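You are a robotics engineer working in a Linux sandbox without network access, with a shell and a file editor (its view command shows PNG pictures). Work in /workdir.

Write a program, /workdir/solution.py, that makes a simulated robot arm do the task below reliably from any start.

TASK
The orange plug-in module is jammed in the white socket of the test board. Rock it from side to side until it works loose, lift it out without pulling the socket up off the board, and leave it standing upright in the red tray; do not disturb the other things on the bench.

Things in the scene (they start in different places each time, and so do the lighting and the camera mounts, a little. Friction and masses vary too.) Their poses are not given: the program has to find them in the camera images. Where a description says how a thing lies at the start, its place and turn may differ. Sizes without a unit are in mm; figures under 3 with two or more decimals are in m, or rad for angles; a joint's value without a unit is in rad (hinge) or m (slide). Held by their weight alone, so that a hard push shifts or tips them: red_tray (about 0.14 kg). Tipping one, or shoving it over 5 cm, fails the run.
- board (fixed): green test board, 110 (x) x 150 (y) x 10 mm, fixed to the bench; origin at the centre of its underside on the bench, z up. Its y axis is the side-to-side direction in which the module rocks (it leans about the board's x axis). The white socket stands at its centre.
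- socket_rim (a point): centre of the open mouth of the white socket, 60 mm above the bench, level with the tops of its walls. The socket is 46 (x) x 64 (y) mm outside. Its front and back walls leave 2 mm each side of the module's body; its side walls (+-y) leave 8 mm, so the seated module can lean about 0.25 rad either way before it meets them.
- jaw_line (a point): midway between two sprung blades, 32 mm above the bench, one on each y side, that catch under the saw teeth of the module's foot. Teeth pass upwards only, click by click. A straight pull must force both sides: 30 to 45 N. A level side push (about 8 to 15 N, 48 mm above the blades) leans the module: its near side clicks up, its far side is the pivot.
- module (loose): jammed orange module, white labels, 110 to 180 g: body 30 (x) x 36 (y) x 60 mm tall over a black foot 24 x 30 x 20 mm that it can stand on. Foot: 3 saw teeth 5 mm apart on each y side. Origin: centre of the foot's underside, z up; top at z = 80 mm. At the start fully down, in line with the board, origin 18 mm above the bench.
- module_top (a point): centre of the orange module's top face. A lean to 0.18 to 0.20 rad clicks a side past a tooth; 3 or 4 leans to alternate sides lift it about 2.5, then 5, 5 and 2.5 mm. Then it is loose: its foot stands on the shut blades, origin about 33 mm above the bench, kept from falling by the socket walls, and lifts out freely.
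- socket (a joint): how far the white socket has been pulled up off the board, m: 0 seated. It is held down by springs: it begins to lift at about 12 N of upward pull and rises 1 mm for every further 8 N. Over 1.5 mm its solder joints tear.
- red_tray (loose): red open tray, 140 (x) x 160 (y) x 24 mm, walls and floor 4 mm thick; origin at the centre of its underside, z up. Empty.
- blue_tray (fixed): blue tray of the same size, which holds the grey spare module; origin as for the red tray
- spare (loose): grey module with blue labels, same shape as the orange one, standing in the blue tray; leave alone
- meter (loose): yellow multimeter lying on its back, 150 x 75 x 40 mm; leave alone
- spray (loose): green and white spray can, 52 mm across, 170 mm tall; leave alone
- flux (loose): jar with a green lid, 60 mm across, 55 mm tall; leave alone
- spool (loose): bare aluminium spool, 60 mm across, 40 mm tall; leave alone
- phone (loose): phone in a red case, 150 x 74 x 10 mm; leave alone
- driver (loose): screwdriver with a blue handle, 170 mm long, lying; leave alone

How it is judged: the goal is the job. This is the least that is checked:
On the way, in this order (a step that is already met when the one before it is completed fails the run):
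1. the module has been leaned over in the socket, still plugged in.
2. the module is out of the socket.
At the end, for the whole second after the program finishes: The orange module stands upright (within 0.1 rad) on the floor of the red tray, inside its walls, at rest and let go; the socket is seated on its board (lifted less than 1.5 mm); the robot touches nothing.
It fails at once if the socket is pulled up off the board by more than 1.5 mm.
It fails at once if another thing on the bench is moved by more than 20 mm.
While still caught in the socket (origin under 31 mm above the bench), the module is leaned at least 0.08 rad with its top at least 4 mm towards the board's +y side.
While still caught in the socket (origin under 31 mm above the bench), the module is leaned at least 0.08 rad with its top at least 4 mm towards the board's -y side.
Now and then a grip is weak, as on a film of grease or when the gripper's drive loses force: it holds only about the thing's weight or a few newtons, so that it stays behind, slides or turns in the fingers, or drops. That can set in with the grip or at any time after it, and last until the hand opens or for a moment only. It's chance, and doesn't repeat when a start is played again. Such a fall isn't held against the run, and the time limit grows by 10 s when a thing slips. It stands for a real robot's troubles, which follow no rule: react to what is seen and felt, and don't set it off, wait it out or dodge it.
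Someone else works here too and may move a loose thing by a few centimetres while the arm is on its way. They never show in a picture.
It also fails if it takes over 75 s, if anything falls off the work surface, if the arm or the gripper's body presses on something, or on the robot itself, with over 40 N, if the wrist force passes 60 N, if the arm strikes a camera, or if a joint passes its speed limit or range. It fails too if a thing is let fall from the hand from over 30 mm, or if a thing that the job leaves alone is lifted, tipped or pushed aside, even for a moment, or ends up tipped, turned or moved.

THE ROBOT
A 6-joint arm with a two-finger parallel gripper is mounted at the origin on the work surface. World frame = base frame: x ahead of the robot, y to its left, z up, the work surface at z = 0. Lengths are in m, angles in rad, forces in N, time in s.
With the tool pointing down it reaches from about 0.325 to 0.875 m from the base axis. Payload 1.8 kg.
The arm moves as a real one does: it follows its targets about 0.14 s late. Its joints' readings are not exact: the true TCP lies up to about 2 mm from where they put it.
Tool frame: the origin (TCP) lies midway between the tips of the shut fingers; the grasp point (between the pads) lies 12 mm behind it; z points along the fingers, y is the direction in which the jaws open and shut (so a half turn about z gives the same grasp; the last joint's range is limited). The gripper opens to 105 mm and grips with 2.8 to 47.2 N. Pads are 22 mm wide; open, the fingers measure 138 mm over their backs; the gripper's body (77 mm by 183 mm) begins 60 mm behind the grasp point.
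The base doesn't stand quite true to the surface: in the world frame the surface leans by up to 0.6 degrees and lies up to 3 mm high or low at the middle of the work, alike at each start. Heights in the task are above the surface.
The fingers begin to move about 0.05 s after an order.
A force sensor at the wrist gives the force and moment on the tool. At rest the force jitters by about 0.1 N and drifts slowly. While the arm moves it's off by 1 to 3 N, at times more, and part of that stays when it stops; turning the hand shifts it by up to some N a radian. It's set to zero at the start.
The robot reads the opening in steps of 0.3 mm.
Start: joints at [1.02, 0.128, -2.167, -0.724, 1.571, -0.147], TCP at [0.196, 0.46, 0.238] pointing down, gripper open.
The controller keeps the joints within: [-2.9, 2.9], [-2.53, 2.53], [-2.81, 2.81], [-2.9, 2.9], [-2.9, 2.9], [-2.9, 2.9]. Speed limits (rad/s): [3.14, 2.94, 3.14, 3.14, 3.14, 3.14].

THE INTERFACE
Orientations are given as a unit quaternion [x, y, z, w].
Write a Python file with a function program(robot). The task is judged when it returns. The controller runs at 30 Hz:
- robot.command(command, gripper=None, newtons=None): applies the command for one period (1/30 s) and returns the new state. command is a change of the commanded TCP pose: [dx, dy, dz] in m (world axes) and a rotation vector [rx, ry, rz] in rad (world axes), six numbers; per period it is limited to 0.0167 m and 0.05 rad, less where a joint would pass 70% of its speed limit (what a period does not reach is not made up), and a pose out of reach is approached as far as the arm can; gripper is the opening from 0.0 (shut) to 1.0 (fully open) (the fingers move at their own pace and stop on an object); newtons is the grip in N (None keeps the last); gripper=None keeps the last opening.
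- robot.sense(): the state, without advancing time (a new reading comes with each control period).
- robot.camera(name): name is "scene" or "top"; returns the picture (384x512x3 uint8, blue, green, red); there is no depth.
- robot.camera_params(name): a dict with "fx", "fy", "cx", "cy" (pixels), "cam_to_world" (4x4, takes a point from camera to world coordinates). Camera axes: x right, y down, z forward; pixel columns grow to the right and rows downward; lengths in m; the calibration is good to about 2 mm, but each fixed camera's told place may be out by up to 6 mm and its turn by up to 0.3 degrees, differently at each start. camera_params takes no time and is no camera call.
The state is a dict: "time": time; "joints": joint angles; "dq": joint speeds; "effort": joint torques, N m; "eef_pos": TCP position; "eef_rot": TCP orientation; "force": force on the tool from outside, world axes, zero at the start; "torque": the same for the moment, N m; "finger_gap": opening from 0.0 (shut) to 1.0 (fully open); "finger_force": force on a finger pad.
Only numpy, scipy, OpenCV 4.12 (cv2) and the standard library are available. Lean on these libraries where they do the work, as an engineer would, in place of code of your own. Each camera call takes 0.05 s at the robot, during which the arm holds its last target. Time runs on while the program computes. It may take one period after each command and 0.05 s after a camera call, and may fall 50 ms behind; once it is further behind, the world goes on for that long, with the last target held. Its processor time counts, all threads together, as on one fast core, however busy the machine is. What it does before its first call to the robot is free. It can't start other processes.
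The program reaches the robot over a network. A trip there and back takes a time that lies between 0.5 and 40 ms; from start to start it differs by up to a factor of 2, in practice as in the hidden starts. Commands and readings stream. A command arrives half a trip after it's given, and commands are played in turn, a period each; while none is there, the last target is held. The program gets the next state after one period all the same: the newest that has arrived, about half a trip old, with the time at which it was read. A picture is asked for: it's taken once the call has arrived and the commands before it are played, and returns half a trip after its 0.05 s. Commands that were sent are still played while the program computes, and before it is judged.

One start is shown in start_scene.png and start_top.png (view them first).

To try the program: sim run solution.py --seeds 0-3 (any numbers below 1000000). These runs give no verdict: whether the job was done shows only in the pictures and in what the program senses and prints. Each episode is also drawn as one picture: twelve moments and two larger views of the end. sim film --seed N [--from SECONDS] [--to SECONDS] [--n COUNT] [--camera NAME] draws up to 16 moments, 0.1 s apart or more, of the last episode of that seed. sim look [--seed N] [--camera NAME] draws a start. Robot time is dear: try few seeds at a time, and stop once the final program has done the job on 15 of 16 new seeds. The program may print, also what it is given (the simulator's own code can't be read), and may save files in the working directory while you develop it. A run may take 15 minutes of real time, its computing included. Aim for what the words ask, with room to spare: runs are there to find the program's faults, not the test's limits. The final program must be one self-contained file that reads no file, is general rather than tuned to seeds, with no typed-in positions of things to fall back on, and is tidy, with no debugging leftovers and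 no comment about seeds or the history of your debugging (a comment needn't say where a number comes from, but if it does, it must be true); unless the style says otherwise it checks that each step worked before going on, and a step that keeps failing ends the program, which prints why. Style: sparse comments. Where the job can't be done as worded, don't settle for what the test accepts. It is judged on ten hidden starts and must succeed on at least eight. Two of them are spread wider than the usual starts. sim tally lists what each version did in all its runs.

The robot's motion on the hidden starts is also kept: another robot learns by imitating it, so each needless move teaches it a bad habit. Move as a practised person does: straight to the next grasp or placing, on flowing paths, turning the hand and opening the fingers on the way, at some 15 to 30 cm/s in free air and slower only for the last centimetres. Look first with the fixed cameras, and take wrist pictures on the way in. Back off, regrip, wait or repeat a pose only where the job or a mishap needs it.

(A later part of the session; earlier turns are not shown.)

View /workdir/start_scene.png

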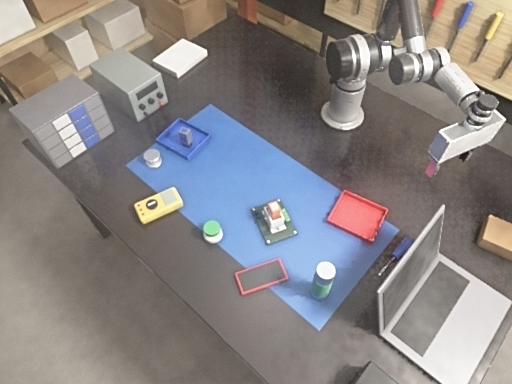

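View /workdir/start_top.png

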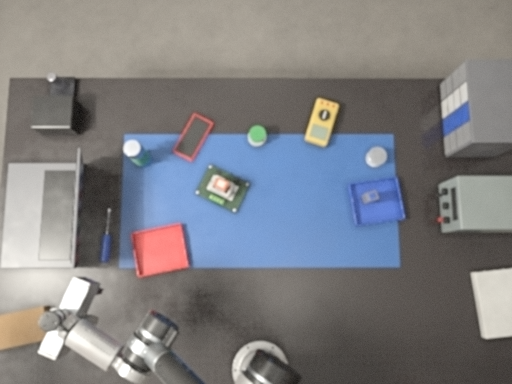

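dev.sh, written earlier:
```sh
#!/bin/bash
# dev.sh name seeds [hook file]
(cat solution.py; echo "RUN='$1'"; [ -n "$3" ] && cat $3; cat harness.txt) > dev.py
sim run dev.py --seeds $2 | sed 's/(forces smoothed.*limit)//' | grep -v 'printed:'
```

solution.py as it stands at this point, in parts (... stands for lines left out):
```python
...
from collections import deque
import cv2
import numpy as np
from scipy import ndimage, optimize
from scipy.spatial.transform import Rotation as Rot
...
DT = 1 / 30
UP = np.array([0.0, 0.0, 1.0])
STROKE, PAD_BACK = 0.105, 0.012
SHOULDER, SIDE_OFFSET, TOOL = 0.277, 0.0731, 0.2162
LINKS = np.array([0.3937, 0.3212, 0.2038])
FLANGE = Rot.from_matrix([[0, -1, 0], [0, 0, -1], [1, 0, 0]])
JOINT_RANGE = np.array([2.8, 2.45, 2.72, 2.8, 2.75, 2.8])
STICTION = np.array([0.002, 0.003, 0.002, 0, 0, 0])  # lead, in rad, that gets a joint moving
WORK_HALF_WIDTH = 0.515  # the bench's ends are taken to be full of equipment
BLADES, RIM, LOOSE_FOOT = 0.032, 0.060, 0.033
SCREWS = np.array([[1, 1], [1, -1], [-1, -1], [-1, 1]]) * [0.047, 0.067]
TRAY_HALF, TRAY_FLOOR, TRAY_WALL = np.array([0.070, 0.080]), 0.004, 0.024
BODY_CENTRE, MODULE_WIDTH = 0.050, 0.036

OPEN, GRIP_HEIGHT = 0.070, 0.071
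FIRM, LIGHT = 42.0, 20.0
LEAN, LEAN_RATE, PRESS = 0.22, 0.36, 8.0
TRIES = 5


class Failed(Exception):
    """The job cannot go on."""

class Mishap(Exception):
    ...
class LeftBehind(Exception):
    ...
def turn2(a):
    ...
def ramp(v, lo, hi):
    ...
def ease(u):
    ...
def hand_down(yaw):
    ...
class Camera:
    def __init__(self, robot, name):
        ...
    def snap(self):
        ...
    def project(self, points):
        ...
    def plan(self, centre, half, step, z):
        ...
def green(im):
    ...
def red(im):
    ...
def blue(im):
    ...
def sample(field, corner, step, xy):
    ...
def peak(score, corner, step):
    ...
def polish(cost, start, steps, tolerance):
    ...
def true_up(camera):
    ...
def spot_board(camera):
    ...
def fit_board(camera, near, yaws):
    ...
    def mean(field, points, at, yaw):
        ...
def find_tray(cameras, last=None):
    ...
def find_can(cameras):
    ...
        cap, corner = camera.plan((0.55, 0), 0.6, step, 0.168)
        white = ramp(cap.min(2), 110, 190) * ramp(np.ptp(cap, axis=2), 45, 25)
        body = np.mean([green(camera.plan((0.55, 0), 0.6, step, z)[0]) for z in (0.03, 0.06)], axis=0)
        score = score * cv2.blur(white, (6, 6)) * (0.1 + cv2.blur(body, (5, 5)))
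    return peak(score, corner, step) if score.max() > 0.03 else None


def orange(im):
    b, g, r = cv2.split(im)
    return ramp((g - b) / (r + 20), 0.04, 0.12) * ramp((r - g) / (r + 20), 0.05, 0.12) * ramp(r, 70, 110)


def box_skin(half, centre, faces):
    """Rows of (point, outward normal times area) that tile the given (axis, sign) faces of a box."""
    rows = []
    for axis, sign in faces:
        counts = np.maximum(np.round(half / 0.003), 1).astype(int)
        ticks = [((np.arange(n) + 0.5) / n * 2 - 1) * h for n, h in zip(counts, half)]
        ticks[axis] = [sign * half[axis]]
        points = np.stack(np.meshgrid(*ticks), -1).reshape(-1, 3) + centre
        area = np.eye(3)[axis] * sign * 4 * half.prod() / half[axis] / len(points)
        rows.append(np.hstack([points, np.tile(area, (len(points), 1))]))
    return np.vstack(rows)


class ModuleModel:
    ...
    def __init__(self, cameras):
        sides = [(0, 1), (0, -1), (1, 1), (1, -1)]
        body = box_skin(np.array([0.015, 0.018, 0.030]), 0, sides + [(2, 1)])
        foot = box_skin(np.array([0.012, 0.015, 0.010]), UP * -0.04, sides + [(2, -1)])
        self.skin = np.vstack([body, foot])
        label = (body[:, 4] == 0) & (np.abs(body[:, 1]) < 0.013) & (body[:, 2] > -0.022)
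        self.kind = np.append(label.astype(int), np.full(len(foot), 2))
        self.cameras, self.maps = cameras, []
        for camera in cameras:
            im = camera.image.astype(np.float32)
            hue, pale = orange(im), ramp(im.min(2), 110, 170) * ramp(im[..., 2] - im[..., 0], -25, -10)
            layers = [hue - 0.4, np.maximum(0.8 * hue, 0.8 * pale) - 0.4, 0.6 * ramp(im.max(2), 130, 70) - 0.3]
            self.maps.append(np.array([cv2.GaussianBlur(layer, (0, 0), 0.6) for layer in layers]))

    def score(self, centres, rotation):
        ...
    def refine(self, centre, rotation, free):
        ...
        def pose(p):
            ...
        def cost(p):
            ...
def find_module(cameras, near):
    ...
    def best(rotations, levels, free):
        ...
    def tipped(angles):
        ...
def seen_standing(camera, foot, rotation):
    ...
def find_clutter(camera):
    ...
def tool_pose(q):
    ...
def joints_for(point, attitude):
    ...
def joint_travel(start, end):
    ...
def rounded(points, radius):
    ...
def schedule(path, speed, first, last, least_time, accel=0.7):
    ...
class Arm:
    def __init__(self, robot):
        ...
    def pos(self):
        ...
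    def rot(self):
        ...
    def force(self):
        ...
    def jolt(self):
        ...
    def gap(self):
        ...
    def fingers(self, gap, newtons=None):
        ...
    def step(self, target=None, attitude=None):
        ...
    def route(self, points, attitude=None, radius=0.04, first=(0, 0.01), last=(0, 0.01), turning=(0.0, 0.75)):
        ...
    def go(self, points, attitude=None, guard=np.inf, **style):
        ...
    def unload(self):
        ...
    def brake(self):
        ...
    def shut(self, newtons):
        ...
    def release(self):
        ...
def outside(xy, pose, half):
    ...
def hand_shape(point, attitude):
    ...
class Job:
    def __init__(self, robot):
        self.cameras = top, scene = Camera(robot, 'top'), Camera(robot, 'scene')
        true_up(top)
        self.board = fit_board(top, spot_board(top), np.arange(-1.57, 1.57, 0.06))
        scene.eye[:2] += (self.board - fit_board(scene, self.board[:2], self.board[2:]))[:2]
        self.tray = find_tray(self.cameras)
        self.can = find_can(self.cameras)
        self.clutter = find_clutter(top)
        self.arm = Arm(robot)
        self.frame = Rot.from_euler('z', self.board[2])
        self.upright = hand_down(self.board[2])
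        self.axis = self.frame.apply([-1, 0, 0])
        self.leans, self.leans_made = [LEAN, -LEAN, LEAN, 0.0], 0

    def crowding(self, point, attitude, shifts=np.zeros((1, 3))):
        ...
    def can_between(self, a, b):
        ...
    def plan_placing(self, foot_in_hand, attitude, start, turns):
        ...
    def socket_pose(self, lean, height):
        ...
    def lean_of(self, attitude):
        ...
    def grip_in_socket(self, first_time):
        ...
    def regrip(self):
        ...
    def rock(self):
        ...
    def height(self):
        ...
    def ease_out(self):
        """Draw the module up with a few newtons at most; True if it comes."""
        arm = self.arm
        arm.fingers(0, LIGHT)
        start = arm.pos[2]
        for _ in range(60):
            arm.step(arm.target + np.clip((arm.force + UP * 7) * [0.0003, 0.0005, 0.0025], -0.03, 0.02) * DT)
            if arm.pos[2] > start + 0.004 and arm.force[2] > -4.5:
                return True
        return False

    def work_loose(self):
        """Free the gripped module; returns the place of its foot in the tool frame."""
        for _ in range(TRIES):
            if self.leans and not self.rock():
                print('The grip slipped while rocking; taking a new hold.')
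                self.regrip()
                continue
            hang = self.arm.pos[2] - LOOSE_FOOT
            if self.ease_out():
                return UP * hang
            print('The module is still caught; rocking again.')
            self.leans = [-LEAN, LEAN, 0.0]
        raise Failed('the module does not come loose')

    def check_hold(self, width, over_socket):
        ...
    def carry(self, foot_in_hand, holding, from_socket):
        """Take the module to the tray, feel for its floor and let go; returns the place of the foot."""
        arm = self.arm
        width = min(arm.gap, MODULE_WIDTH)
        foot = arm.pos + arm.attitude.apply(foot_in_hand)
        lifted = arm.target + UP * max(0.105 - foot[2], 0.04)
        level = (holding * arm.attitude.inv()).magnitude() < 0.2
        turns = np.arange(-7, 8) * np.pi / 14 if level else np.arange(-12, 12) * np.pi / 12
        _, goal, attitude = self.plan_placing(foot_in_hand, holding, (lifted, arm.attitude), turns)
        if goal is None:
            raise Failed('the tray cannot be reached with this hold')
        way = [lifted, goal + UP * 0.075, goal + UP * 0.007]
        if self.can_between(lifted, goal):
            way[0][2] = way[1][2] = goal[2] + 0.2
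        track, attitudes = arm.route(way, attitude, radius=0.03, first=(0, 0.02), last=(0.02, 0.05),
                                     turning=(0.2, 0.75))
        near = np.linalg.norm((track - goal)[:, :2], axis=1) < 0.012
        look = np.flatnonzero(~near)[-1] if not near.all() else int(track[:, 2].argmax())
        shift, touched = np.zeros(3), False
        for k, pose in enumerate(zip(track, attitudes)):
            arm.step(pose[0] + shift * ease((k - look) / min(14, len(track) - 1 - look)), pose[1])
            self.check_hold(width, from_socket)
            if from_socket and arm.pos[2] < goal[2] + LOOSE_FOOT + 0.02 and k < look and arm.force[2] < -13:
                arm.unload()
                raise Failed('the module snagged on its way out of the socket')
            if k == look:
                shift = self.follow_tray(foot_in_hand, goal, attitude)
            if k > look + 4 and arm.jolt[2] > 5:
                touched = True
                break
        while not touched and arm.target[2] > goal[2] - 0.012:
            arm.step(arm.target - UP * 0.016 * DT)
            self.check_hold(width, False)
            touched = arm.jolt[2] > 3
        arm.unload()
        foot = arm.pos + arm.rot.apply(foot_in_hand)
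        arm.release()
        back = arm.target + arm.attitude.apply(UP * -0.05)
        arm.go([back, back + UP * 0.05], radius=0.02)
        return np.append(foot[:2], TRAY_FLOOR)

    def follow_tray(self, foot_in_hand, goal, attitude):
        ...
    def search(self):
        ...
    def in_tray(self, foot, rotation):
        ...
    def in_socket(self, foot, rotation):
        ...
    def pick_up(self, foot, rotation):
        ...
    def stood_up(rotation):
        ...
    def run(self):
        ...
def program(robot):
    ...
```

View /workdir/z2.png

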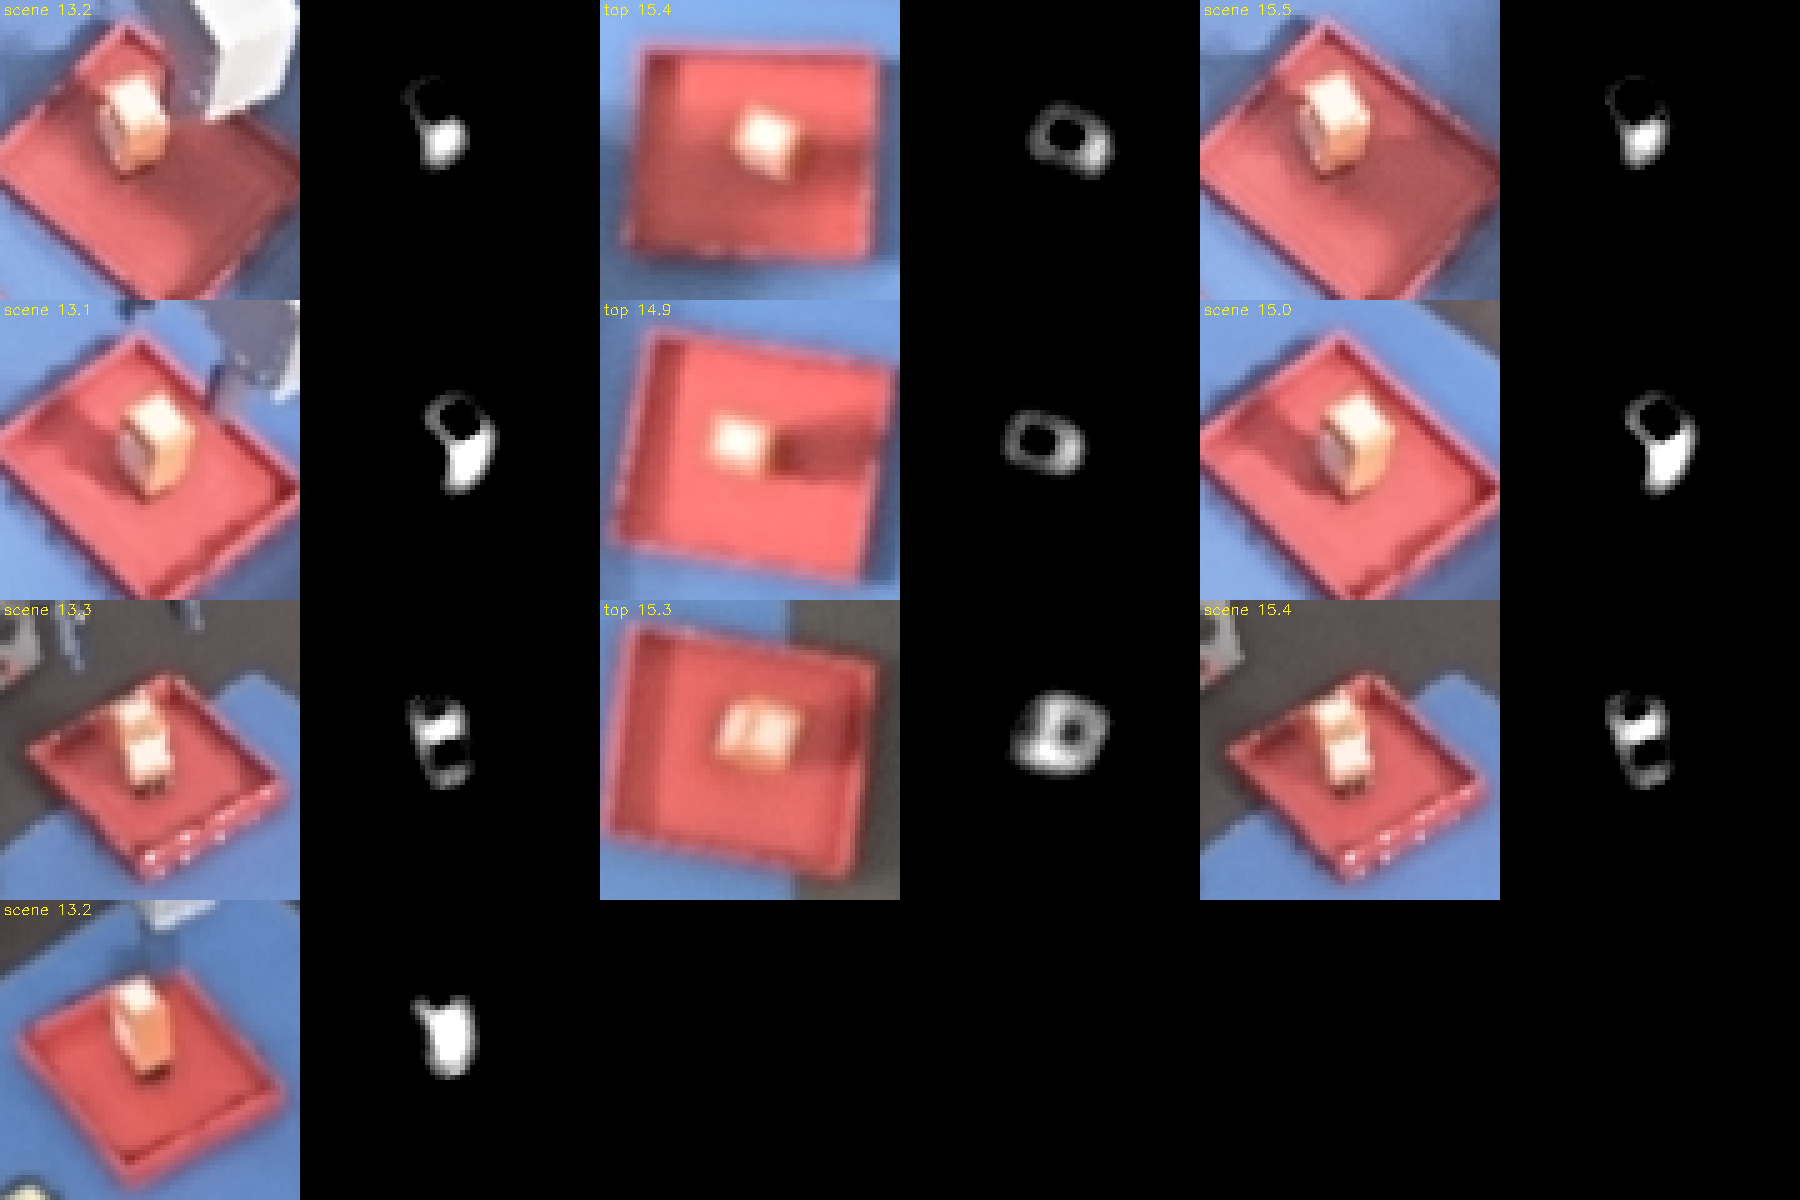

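```bash
cd /workdir; python3 - <<'E'
s=open('solution.py').read()
a=s.index("def orange");b=s.index("def box_skin")
s=s[:a]+'''def orange(im):
    """Orange, or the cream it washes out to in strong light."""
    b, g, r = cv2.split(im)
    full = ramp((g - b) / (r + 20), 0.04, 0.11) * ramp((r - g) / (r + 20), 0.05, 0.12) * ramp(r, 80, 120)
    cream = ramp(r - b, 6, 18) * ramp(g / (r + 1), 0.6, 0.7) * ramp(r, 150, 190) * ramp(g - b, -12, 0)
    return np.maximum(full, cream * ramp((g - b) - 3 * (r - g), 60, 30))


'''+s[b:]
s=s.replace('''            hue, pale = orange(im), ramp(im.min(2), 110, 170) * ramp(im[..., 2] - im[..., 0], -25, -10)
            layers = [hue - 0.4, np.maximum(0.8 * hue, 0.8 * pale) - 0.4, 0.6 * ramp(im.max(2), 130, 70) - 0.3]
''','''            hue, pale = orange(im), ramp(im[..., 1], 110, 170) * ramp(np.ptp(im, axis=2), 50, 25)
            layers = [hue - 0.4, np.maximum(hue, 0.8 * pale) - 0.4, 0.8 * ramp(im.max(2), 150, 80) - 0.25]
''')
s=s.replace("[LEAN, -LEAN, LEAN, 0.0]","[LEAN, -LEAN, LEAN, LAST_LEAN]").replace("[-LEAN, LEAN, 0.0]","[-LEAN, LEAN, LAST_LEAN]")
s=s.replace("LEAN, LEAN_RATE, PRESS = 0.22, 0.36, 8.0","LEAN, LAST_LEAN, LEAN_RATE, PRESS = 0.22, -0.025, 0.36, 8.0")
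s=s.replace('''        arm.fingers(0, LIGHT)
        start = arm.pos[2]''','''        start = arm.pos[2]''')
s=s.replace('''        width = min(arm.gap, MODULE_WIDTH)
''','''        arm.fingers(0, LIGHT)
        width = min(arm.gap, MODULE_WIDTH)
''')
s=s.replace("turning=(0.2, 0.75))\n        near","turning=(0.1 if from_socket else 0.2, 0.75))\n        near")
open('solution.py','w').write(s)
E
cat > off.py <<'E'
import pickle,sys,time,solution
from solution import *
np.set_printoptions(precision=3,suppress=True)
def cam(d,n,im):
    c=Camera.__new__(Camera);c.name=n;c.K,c.R,c.eye=d['cams'][n];c.image=im;return c
def draw(c,foot,rot,at):
    u=c.project(at);z=6;im=cv2.resize(cv2.getRectSubPix(c.image,(50,50),tuple(map(float,u))),None,fx=z,fy=z,interpolation=cv2.INTER_CUBIC)
    raw=im.copy()
    if foot is not None:
      for h,cz,col in(([.015,.018,.03],.05,(0,255,0)),([.012,.015,.01],.01,(255,255,0))):
        V=np.array([[x,y,w] for x in(-1,1) for y in(-1,1) for w in(-1,1)])*h+UP*cz;P=(c.project(foot+rot.apply(V))-u+25)*z
        for i in range(8):
            for j in(1,2,4):
                if i&j==0:cv2.line(im,tuple(np.int32(P[i])),tuple(np.int32(P[i|j])),col,1)
    return np.hstack([raw,im])
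if __name__=='__main__':
  rows=[]
  for f in sys.argv[1:]:
    d=pickle.load(open(f,'rb'));I=d['I']
    for k,(n,t,w,im,s) in enumerate(I):
        if w=='run' or (w=='' and k>2 and n=='scene' and k==len(I)-1):
            rel=[x for x in d['L'] if x['tag'] in('carry','run') and x['time']<t and x['finger_gap']<.42][-1]
            R=Rot.from_quat(rel['eef_rot']);foot=np.r_[(rel['eef_pos']+R.apply(UP*.055))[:2],.004];j=R.apply([0,1,0]);rot=Rot.from_euler('z',np.arctan2(-j[0],j[1]))
            m=ModuleModel([cam(d,n,im)]);st,c,_=m.refine(foot+UP*.05,rot,[0,1])
            around = np.append(foot[:2], 0.02) + np.mgrid[-7:8, -7:8, 0:1].reshape(3, -1).T * 0.009
            ly=max(m.score(around, Rot.from_euler('ZY', [yaw, np.pi / 2])).max() for yaw in np.arange(12) * np.pi / 6)
            print(f,'stand %.2f lying %.2f'%(st,ly),(c-foot)[:2]*1000,seen_standing(cam(d,n,im),foot,rot))
        if w=='search' and n=='top':
            cs=[cam(d,'top',im),cam(d,'scene',I[k+1][3])];near=[x for x in d['L'] if x['time']<t and x['tag']!='search'][-1]['eef_pos'][:2]
            t0=time.time();r=find_module(cs,near);print(f,'search %.1f'%t,r and (r[0],r[1].apply(UP)),'%.2fs'%(time.time()-t0))
            at=r[0]+r[1].apply(UP*.04) if r else np.r_[near,.02]
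            rows.append(np.hstack([draw(c,*(r or (None,None)),at) for c in cs]))
  if rows: cv2.imwrite('z2.png',np.vstack(rows))
E
python3 off.py logs/c_* logs/a_* logs/b_*
cat > drop.txt <<'E'
_n={'k':0,'done':0}
def hook(s,tag,c,g,n):
    j=s.job
    if tag=='carry' and _n['done']<5:
        p=j.arm.pos[:2];fr=np.linalg.norm(p-j.board[:2])/np.linalg.norm(j.tray[:2]-j.board[:2])
        if _n['done'] or fr>[.05,.2,.4,.6,.8,.95][round(j.board[0]*1000)%6]:
            _n['done']+=1
            if _n['done']<3: return c,.42,n
    return c,g,n
E
./dev.sh d 10-13 drop.txt;  python3 off.py logs/d_*
```

View /workdir/z2.png

```text
logs/c_509_108.pkl stand 1.14 lying 1.24 [ 2.537 -6.658] False
logs/c_509_108.pkl search 15.3 (array([ 0.459, -0.415,  0.009]), array([0., 0., 1.])) 0.25s
logs/c_555_-56.pkl stand 0.78 lying 0.62 [-1.776  2.807] True
logs/c_555_-56.pkl search 14.9 (array([0.461, 0.223, 0.004]), array([0., 0., 1.])) 0.23s
logs/c_593_97.pkl stand 0.98 lying 1.12 [-3.908 -0.785] False
logs/c_627_15.pkl stand 1.39 lying 1.32 [ 2.199 -0.139] True
logs/c_637_4.pkl stand 1.05 lying 1.07 [-2.226 -2.493] False
logs/c_672_8.pkl stand 0.72 lying 0.51 [-3.507 -2.127] True
logs/c_672_8.pkl search 15.4 (array([0.62 , 0.268, 0.009]), array([0., 0., 1.])) 0.25s
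logs/c_672_8.pkl search 17.9 (array([0.62 , 0.268, 0.009]), array([0., 0., 1.])) 0.24s
seed 10: stopped at 15.75 s: the arm or the gripper's body pressed on something with over 40 N (gripper body/arm wrist3 on laptop_c1) (15.75 s, 0.47 s of it while the program computed)
  peaks : {'wrist_N': 52.94, 'joint_speed': 0.35}
    Mishap: the module slipped out of the fingers.
    rise 14.1 carry Fz max 0.8 logs/d_639_81.pkl board [ 0.639  0.081 -0.355] tray [ 0.552  0.404 -0.07 ] pull 4.6 press 27.7 side 12.7
seed 11: stopped at 31.37 s: the force at the wrist passed 60 N (31.37 s, 1.42 s of it while the program computed)
  peaks : {'wrist_N': 60.14, 'joint_speed': 0.55}
    Mishap: the module slipped out of the fingers.
    Mishap: the grip on the fallen module missed.
    Mishap: the grip on the fallen module missed.
    rise 14.2 carry Fz max 0.3 logs/d_514_-106.pkl board [ 0.514 -0.106 -0.465] tray [0.4   0.396 0.03 ] pull 4.3 press 26.5 side 10.2
seed 12: stopped at 14.56 s: the force at the wrist passed 60 N (14.56 s, 0.47 s of it while the program computed)
  peaks : {'wrist_N': 62.14, 'joint_speed': 0.32}
    Mishap: the module slipped out of the fingers.
    rise 14.4 carry Fz max 0.6 logs/d_416_160.pkl board [ 0.416  0.16  -0.328] tray [0.616 0.22  0.03 ] pull 9.0 press 33.9 side 12.2
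seed 13: ran (22.31 s, 0.57 s of it while the program computed)
  peaks : {'wrist_N': 23.49, 'joint_speed': 0.7}; upsets: ['red_tray was moved 32 mm at 1.6 s']
    Mishap: the module slipped out of the fingers.
    The module stands in the red tray.
    rise 13.0 carry Fz max 5.7 logs/d_533_-13.pkl board [ 0.533 -0.013 -0.238] tray [0.532 0.22  0.23 ] pull 4.6 press 22.9 side 11.5
seed 10 drawn, picture: /workdir/pics/film_35_10.png
seed 11 drawn, picture: /workdir/pics/film_35_11.png
seed 12 drawn, picture: /workdir/pics/film_35_12.png
seed 13 drawn, picture: /workdir/pics/film_35_13.png
4 run
logs/d_416_160.pkl search 11.5 (array([0.506, 0.165, 0.018]), array([-0.359, -0.933,  0.   ])) 0.24s
logs/d_514_-106.pkl search 13.4 (array([ 0.143,  0.644, -0.016]), array([-0.144,  0.812,  0.566])) 0.33s
logs/d_514_-106.pkl search 21.9 (array([0.062, 0.687, 0.044]), array([ 0.927,  0.24 , -0.287])) 0.27s
logs/d_514_-106.pkl search 28.2 (array([0.063, 0.683, 0.044]), array([ 0.929,  0.23 , -0.291])) 0.30s
logs/d_533_-13.pkl search 12.9 (array([0.557, 0.232, 0.01 ]), array([ 0.817, -0.236,  0.526])) 0.24s
logs/d_533_-13.pkl stand 1.02 lying 0.85 [-38.625   1.38 ] False
logs/d_639_81.pkl search 12.8 (array([0.577, 0.334, 0.021]), array([0.181, 0.983, 0.   ])) 0.26s
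Traceback (most recent call last):
  File "/workdir/off.py", line 22, in <module>
    rel=[x for x in d['L'] if x['tag'] in('carry','run') and x['time']<t and x['finger_gap']<.42][-1]
        ~~~~~~~~~~~~~~~~~~~~~~~~~~~~~~~~~~~~~~~~~~~~~~~~~~~~~~~~~~~~~~~~~~~~~~~~~~~~~~~~~~~~~~~~~^^^^
IndexError: list index out of range
```

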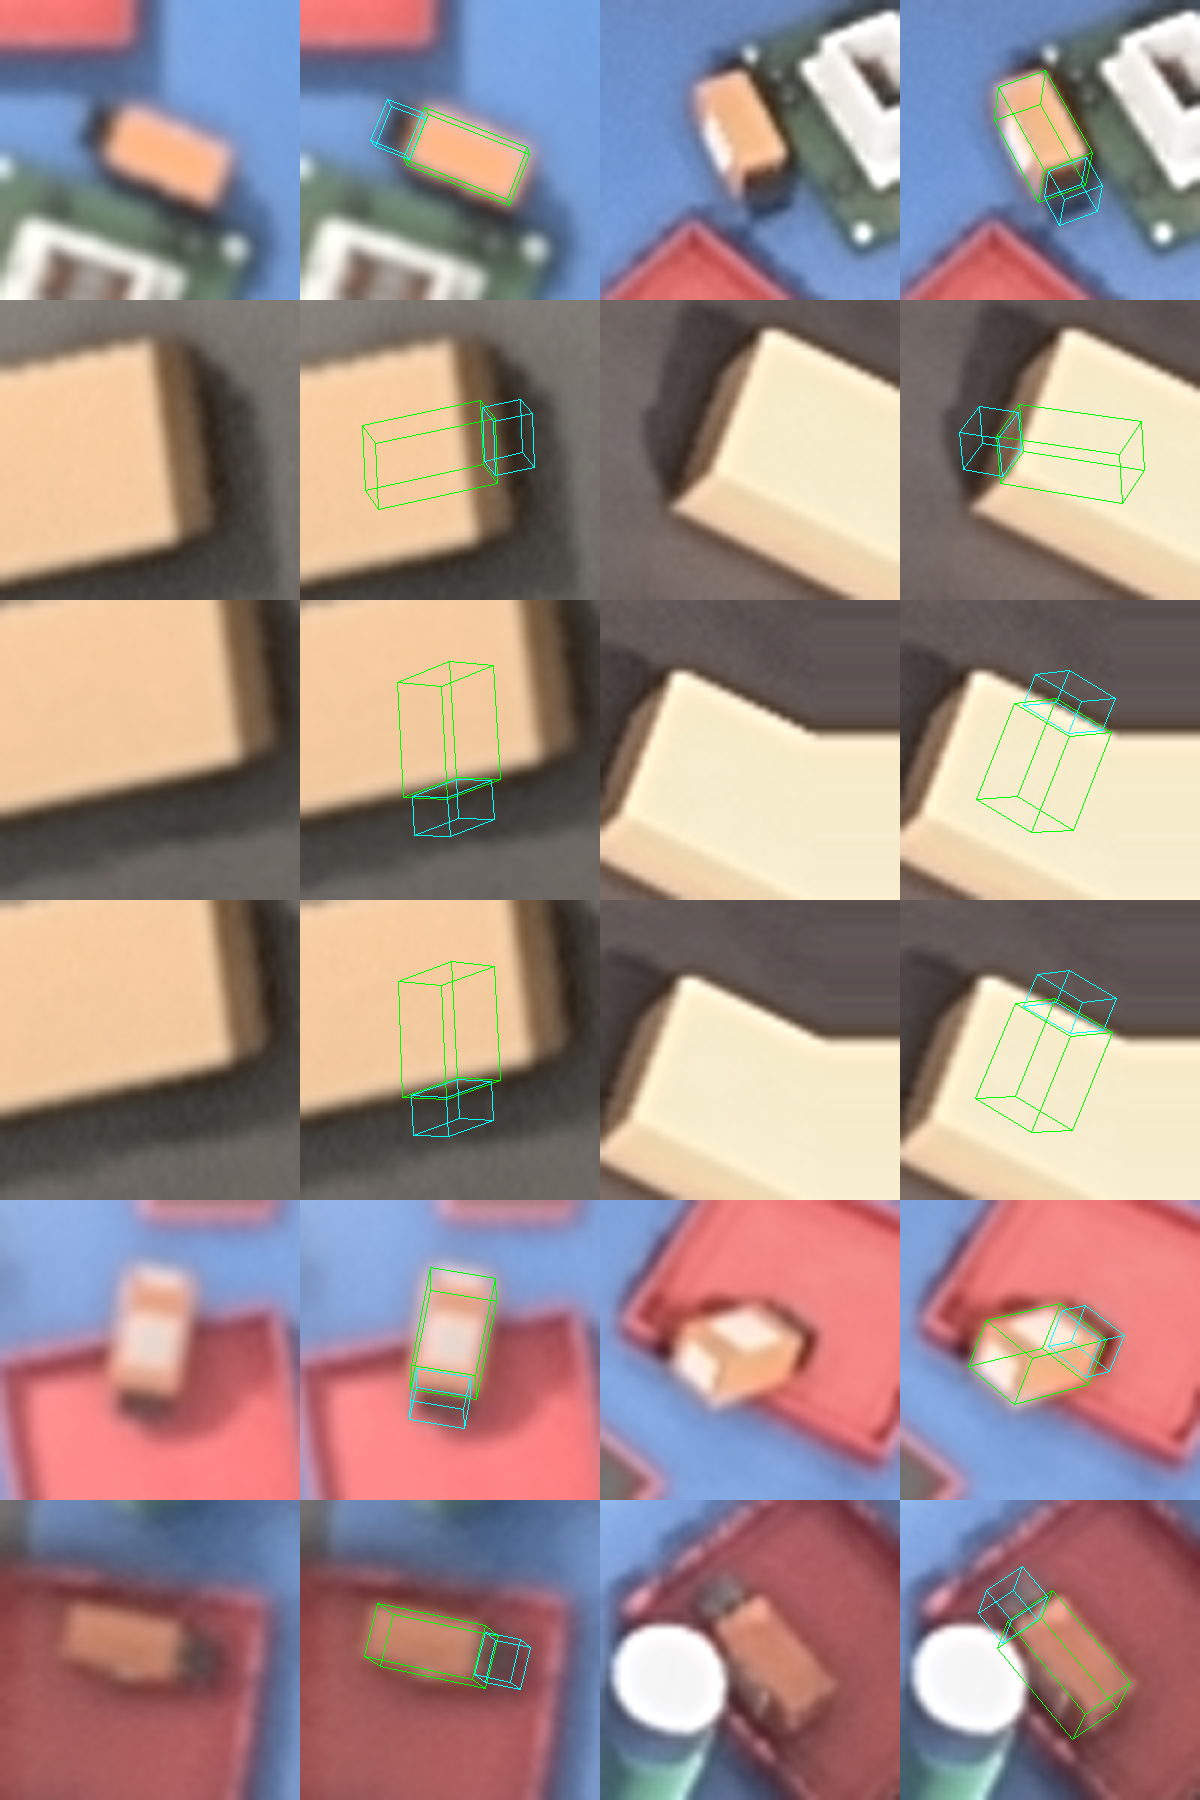

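```bash
cd /workdir; python3 - <<'E'
import pickle,numpy as np
from scipy.spatial.transform import Rotation as Rot
np.set_printoptions(precision=2,suppress=True,linewidth=200,floatmode='fixed')
for f,n in(('logs/d_416_160.pkl',24),('logs/d_639_81.pkl',8)):
  d=pickle.load(open(f,'rb'))
  for s in d['L'][-n:]:
    R=Rot.from_quat(s['eef_rot']);print('%.2f'%s['time'],s['tag'],s['eef_pos']*1000,s['cp']*1000,R.apply([0,0,1]),R.apply([0,1,0]),s['force']-s['zero'],'%.1f'%(s['finger_gap']*105))
E
sim film --seed 13 --from 10 --to 22 --n 12; sim film --seed 12 --from 12.5 --to 14.6 --n 4;  sim film --seed 10 --from 13 --to 15.7 --n 4
```

```text
13.78 pick_up [481.02  98.86  79.12] [482.62 105.00  55.98] [ 0.10  0.25 -0.96] [ 0.93 -0.37 -0.00] [-0.68 -1.98 -0.21] 62.1
13.81 pick_up [479.88  99.06  71.54] [482.92 105.80  52.44] [ 0.09  0.25 -0.96] [ 0.93 -0.37 -0.01] [-0.56 -2.05  0.11] 62.1
13.84 pick_up [478.57  99.49  64.60] [483.19 106.48  49.58] [ 0.09  0.25 -0.96] [ 0.93 -0.37 -0.01] [-0.90 -2.21  0.27] 62.1
13.88 pick_up [477.52 100.14  58.59] [483.40 107.04  47.37] [ 0.08  0.25 -0.97] [ 0.93 -0.37 -0.01] [-0.93 -1.86  0.41] 62.1
13.91 pick_up [477.14 100.84  53.74] [483.57 107.47  45.66] [ 0.08  0.25 -0.97] [ 0.93 -0.37 -0.02] [-1.41 -1.71  0.16] 62.1
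13.94 pick_up [477.18 101.53  49.94] [483.71 107.83  44.27] [ 0.08  0.25 -0.97] [ 0.93 -0.37 -0.02] [-0.84 -1.34 -0.33] 62.1
13.97 pick_up [477.40 102.17  47.02] [483.83 108.16  43.02] [ 0.08  0.25 -0.97] [ 0.93 -0.37 -0.02] [-0.37 -1.44 -0.67] 62.1
14.01 pick_up [477.76 102.75  44.88] [483.95 108.47  41.80] [ 0.08  0.25 -0.97] [ 0.93 -0.36 -0.02] [-0.79 -1.61 -0.39] 62.1
14.04 pick_up [478.56 103.36  43.58] [484.07 108.79  40.58] [ 0.08  0.25 -0.96] [ 0.93 -0.36 -0.01] [-0.63 -1.47 -0.28] 62.1
14.07 pick_up [479.65 104.11  42.88] [484.20 109.11  39.36] [ 0.09  0.25 -0.96] [ 0.93 -0.36 -0.01] [-0.24 -1.83  0.28] 62.1
14.11 pick_up [480.85 104.99  42.50] [484.32 109.42  38.14] [ 0.09  0.25 -0.96] [ 0.93 -0.36 -0.01] [-0.38 -1.42  0.62] 62.1
14.14 pick_up [481.95 105.77  42.11] [484.44 109.74  36.92] [ 0.09  0.25 -0.96] [ 0.93 -0.36 -0.00] [-0.46 -1.47  0.45] 62.1
14.18 pick_up [482.85 106.56  41.58] [484.56 110.05  35.70] [ 0.09  0.25 -0.96] [ 0.93 -0.36 -0.00] [-1.21 -1.96  0.48] 62.1
14.21 pick_up [483.55 107.32  40.86] [484.68 110.37  34.48] [ 0.10  0.25 -0.96] [ 0.93 -0.36 -0.00] [-0.18 -1.59  0.26] 62.1
14.24 pick_up [484.06 108.04  39.91] [484.80 110.69  33.26] [ 0.10  0.25 -0.96] [ 0.93 -0.36  0.00] [-0.25 -1.76  0.14] 62.1
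14.28 pick_up [484.41 108.73  38.76] [484.93 111.00  32.04] [ 0.10  0.25 -0.96] [ 0.93 -0.36  0.00] [-0.78 -1.72  0.68] 62.1
14.31 pick_up [484.65 109.36  37.48] [485.05 111.32  30.82] [ 0.10  0.25 -0.96] [ 0.93 -0.36  0.00] [-1.13 -1.63  0.33] 62.1
14.34 pick_up [484.81 109.94  36.09] [485.17 111.64  29.60] [ 0.10  0.25 -0.96] [ 0.93 -0.36  0.00] [-0.84 -1.75  0.31] 62.1
14.38 pick_up [484.93 110.48  34.67] [485.29 111.95  28.38] [ 0.10  0.25 -0.96] [ 0.93 -0.36  0.00] [-0.95 -1.62  0.42] 62.1
14.41 pick_up [485.03 110.97  33.23] [485.41 112.27  27.16] [ 0.10  0.25 -0.96] [ 0.93 -0.36  0.00] [-0.76 -1.81  0.26] 62.1
14.44 pick_up [485.13 111.44  31.82] [485.53 112.58  25.94] [ 0.10  0.25 -0.96] [ 0.93 -0.36  0.00] [-0.73 -1.68 -0.01] 62.1
14.47 pick_up [485.38 111.80  30.66] [485.66 112.90  24.72] [ 0.10  0.25 -0.96] [ 0.93 -0.36  0.00] [-8.08 -7.36 17.27] 62.1
14.51 pick_up [485.74 111.95  30.26] [485.38 111.80  30.66] [ 0.10  0.25 -0.96] [ 0.93 -0.36  0.00] [-27.35 -17.74  46.97] 62.1
14.54 pick_up [485.95 111.99  30.07] [485.38 111.80  30.66] [ 0.10  0.25 -0.96] [ 0.93 -0.36  0.01] [-38.99 -22.58  64.34] 62.1
15.48 pick_up [590.59 406.86 141.87] [591.89 416.17 126.05] [-0.09 -0.45 -0.89] [-0.98  0.19  0.00] [ 2.05 -2.46  0.29] 62.1
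15.52 pick_up [590.78 408.24 137.51] [591.98 416.39 120.51] [-0.09 -0.45 -0.89] [-0.98  0.19  0.01] [ 2.07 -2.81 -0.27] 62.1
15.55 pick_up [590.36 409.13 132.71] [591.98 416.35 114.37] [-0.09 -0.45 -0.89] [-0.98  0.19  0.01] [ 2.24 -2.76 -0.49] 62.1
15.58 pick_up [590.10 410.04 127.67] [591.93 416.10 107.61] [-0.09 -0.45 -0.89] [-0.98  0.19  0.01] [ 1.82 -3.27 -0.09] 62.1
15.62 pick_up [590.67 411.37 123.02] [591.83 415.55 100.33] [-0.09 -0.45 -0.89] [-0.98  0.19  0.01] [ 0.99 -3.65 -0.66] 62.1
15.65 pick_up [592.05 413.00 118.97] [591.67 414.67  92.83] [-0.09 -0.45 -0.89] [-0.98  0.19  0.00] [ 1.38 -2.65  0.14] 62.1
15.68 pick_up [593.64 414.42 114.83] [591.44 413.46  85.41] [-0.08 -0.45 -0.89] [-0.98  0.18  0.00] [ 1.01 -2.93  1.70] 62.1
15.72 pick_up [594.96 414.94 109.93] [591.17 411.97  78.33] [-0.08 -0.45 -0.89] [-0.98  0.18 -0.00] [-12.44 -32.95  34.88] 62.1
picture: /workdir/pics/part_0_13.png
picture: /workdir/pics/part_1_12.png
picture: /workdir/pics/part_2_10.png
```

View /workdir/pics/part_0_13.png

View /workdir/pics/part_1_12.png

View /workdir/pics/part_2_10.png

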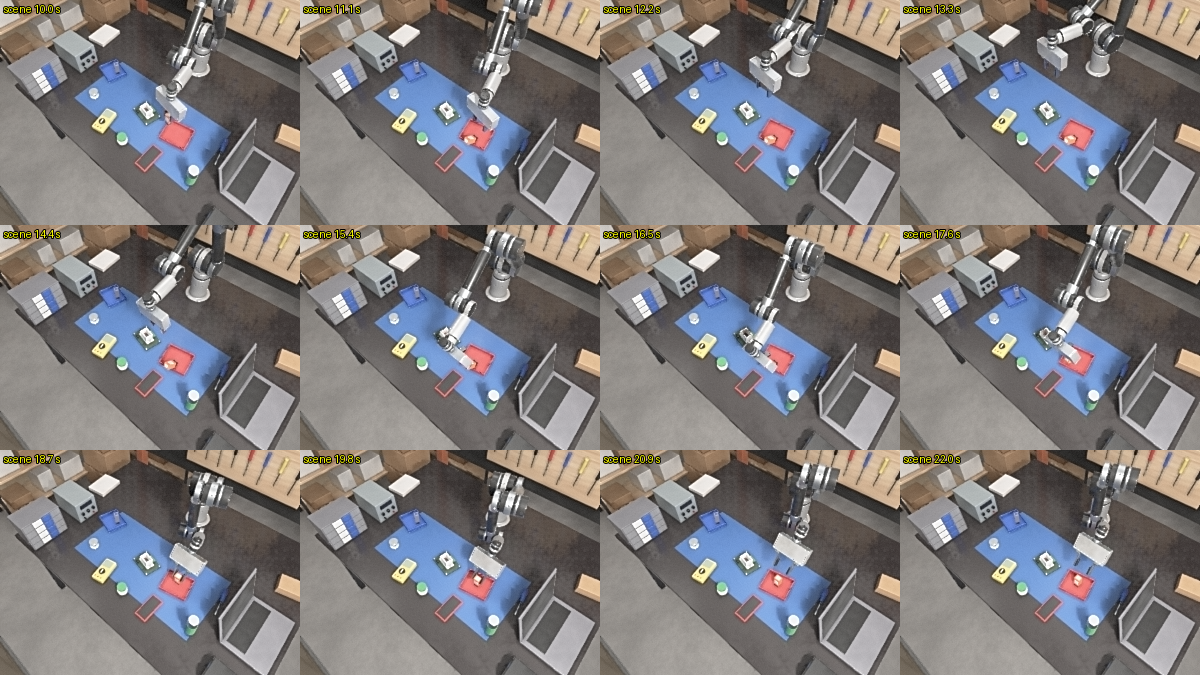

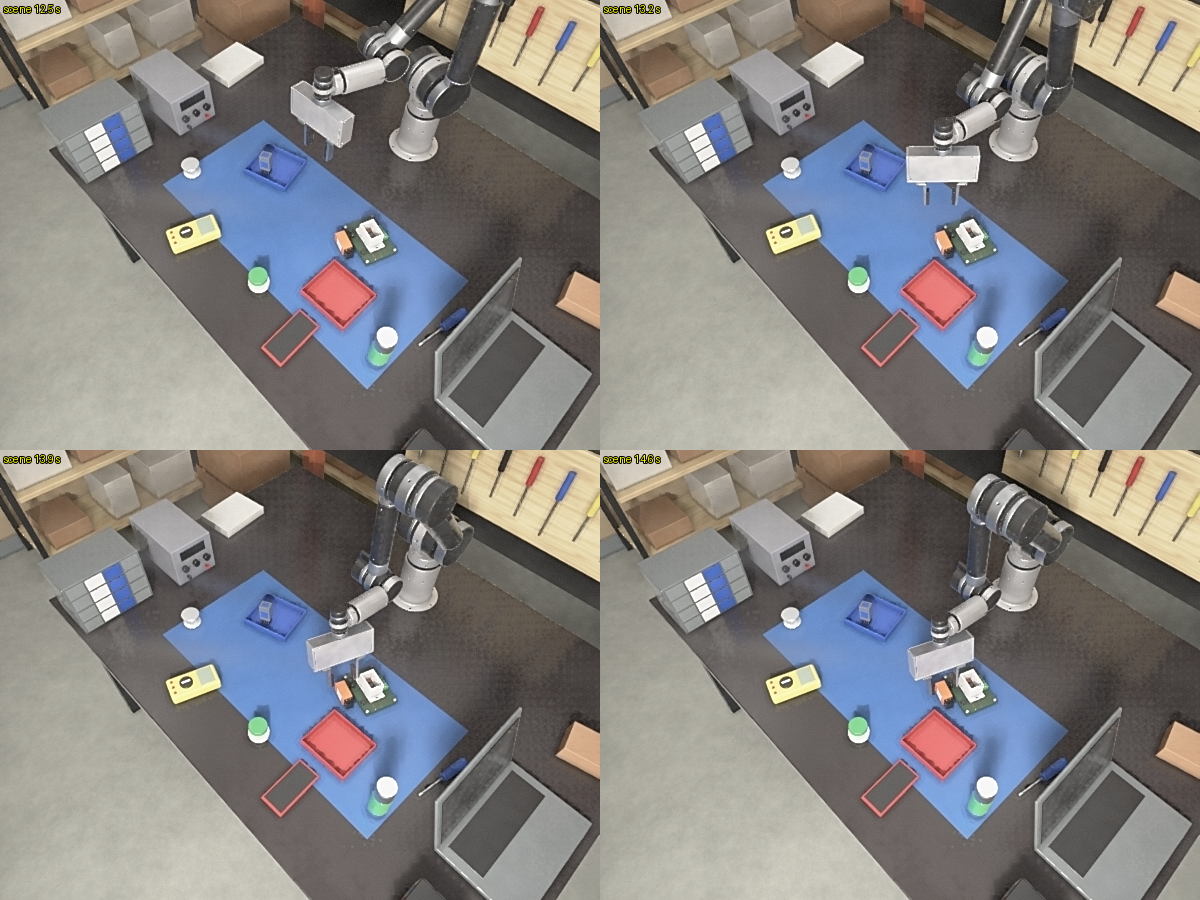

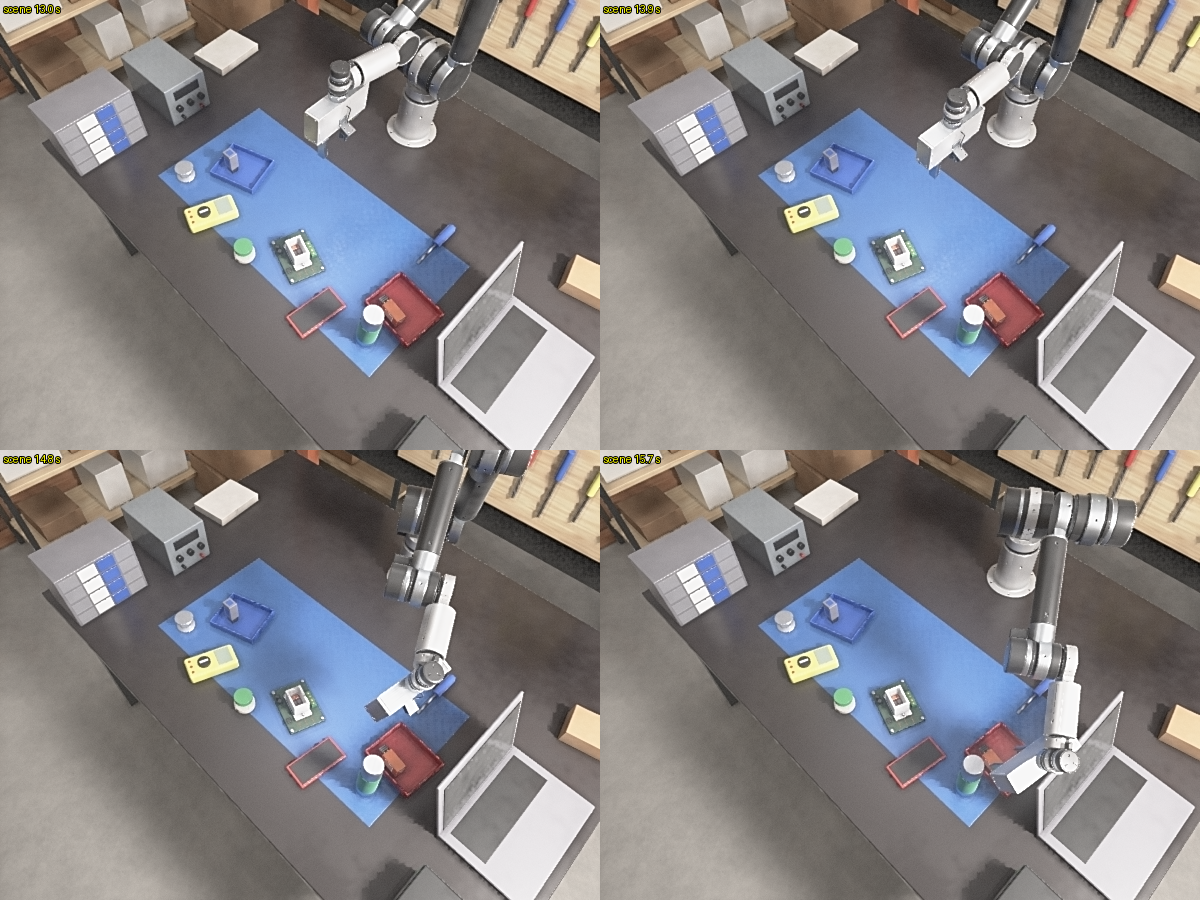

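```bash
cd /workdir; cat > ex3.py <<'E'
from off import *
import glob
rows=[]
for f in ('logs/d_639_81.pkl','logs/d_416_160.pkl','logs/c_672_8.pkl'):
    d=pickle.load(open(f,'rb'));r=[]
    for n,t,w,im,s in [x for x in d['I'] if x[2]=='search'][:2]:
        c=cam(d,n,im);R=Rot.from_quat(s['eef_rot']);p=s['eef_pos'];u=c.project(p+UP*.1);z=4
        o=cv2.resize(cv2.getRectSubPix(im,(120,120),tuple(map(float,u))),None,fx=z,fy=z,interpolation=cv2.INTER_CUBIC)
        P,_,_=hand_shape(p,R)
        for q in (c.project(P)-u+60)*z: cv2.circle(o,tuple(np.int32(q)),2,(0,255,0),-1)
        for q in (c.project(p+R.apply([[-.075,0,-.1],[-.075,0,-.072]]))-u+60)*z: cv2.circle(o,tuple(np.int32(q)),3,(0,0,255),-1)
        r.append(o)
    ims={n:im for n,t,w,im,s in d['I'][:2]}
    for n,ctr in(('top',(70,210)),('scene',(410,260))):
        c=cam(d,n,ims[n]);o=cv2.resize(cv2.getRectSubPix(ims[n],(160,160),ctr),None,fx=3,fy=3,interpolation=cv2.INTER_CUBIC)
        for y,h,col in((.52,.22,(0,0,255)),(.52,.25,(0,255,0))):
            q=(c.project(np.array([[.3,y,h],[.65,y,h]]))-ctr+80)*3;cv2.line(o,tuple(np.int32(q[0])),tuple(np.int32(q[1])),col,1)
        r.append(o)
    rows.append(np.hstack(r))
cv2.imwrite('z2.png',np.vstack(rows))
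E
python3 ex3.py
```

View /workdir/z2.png

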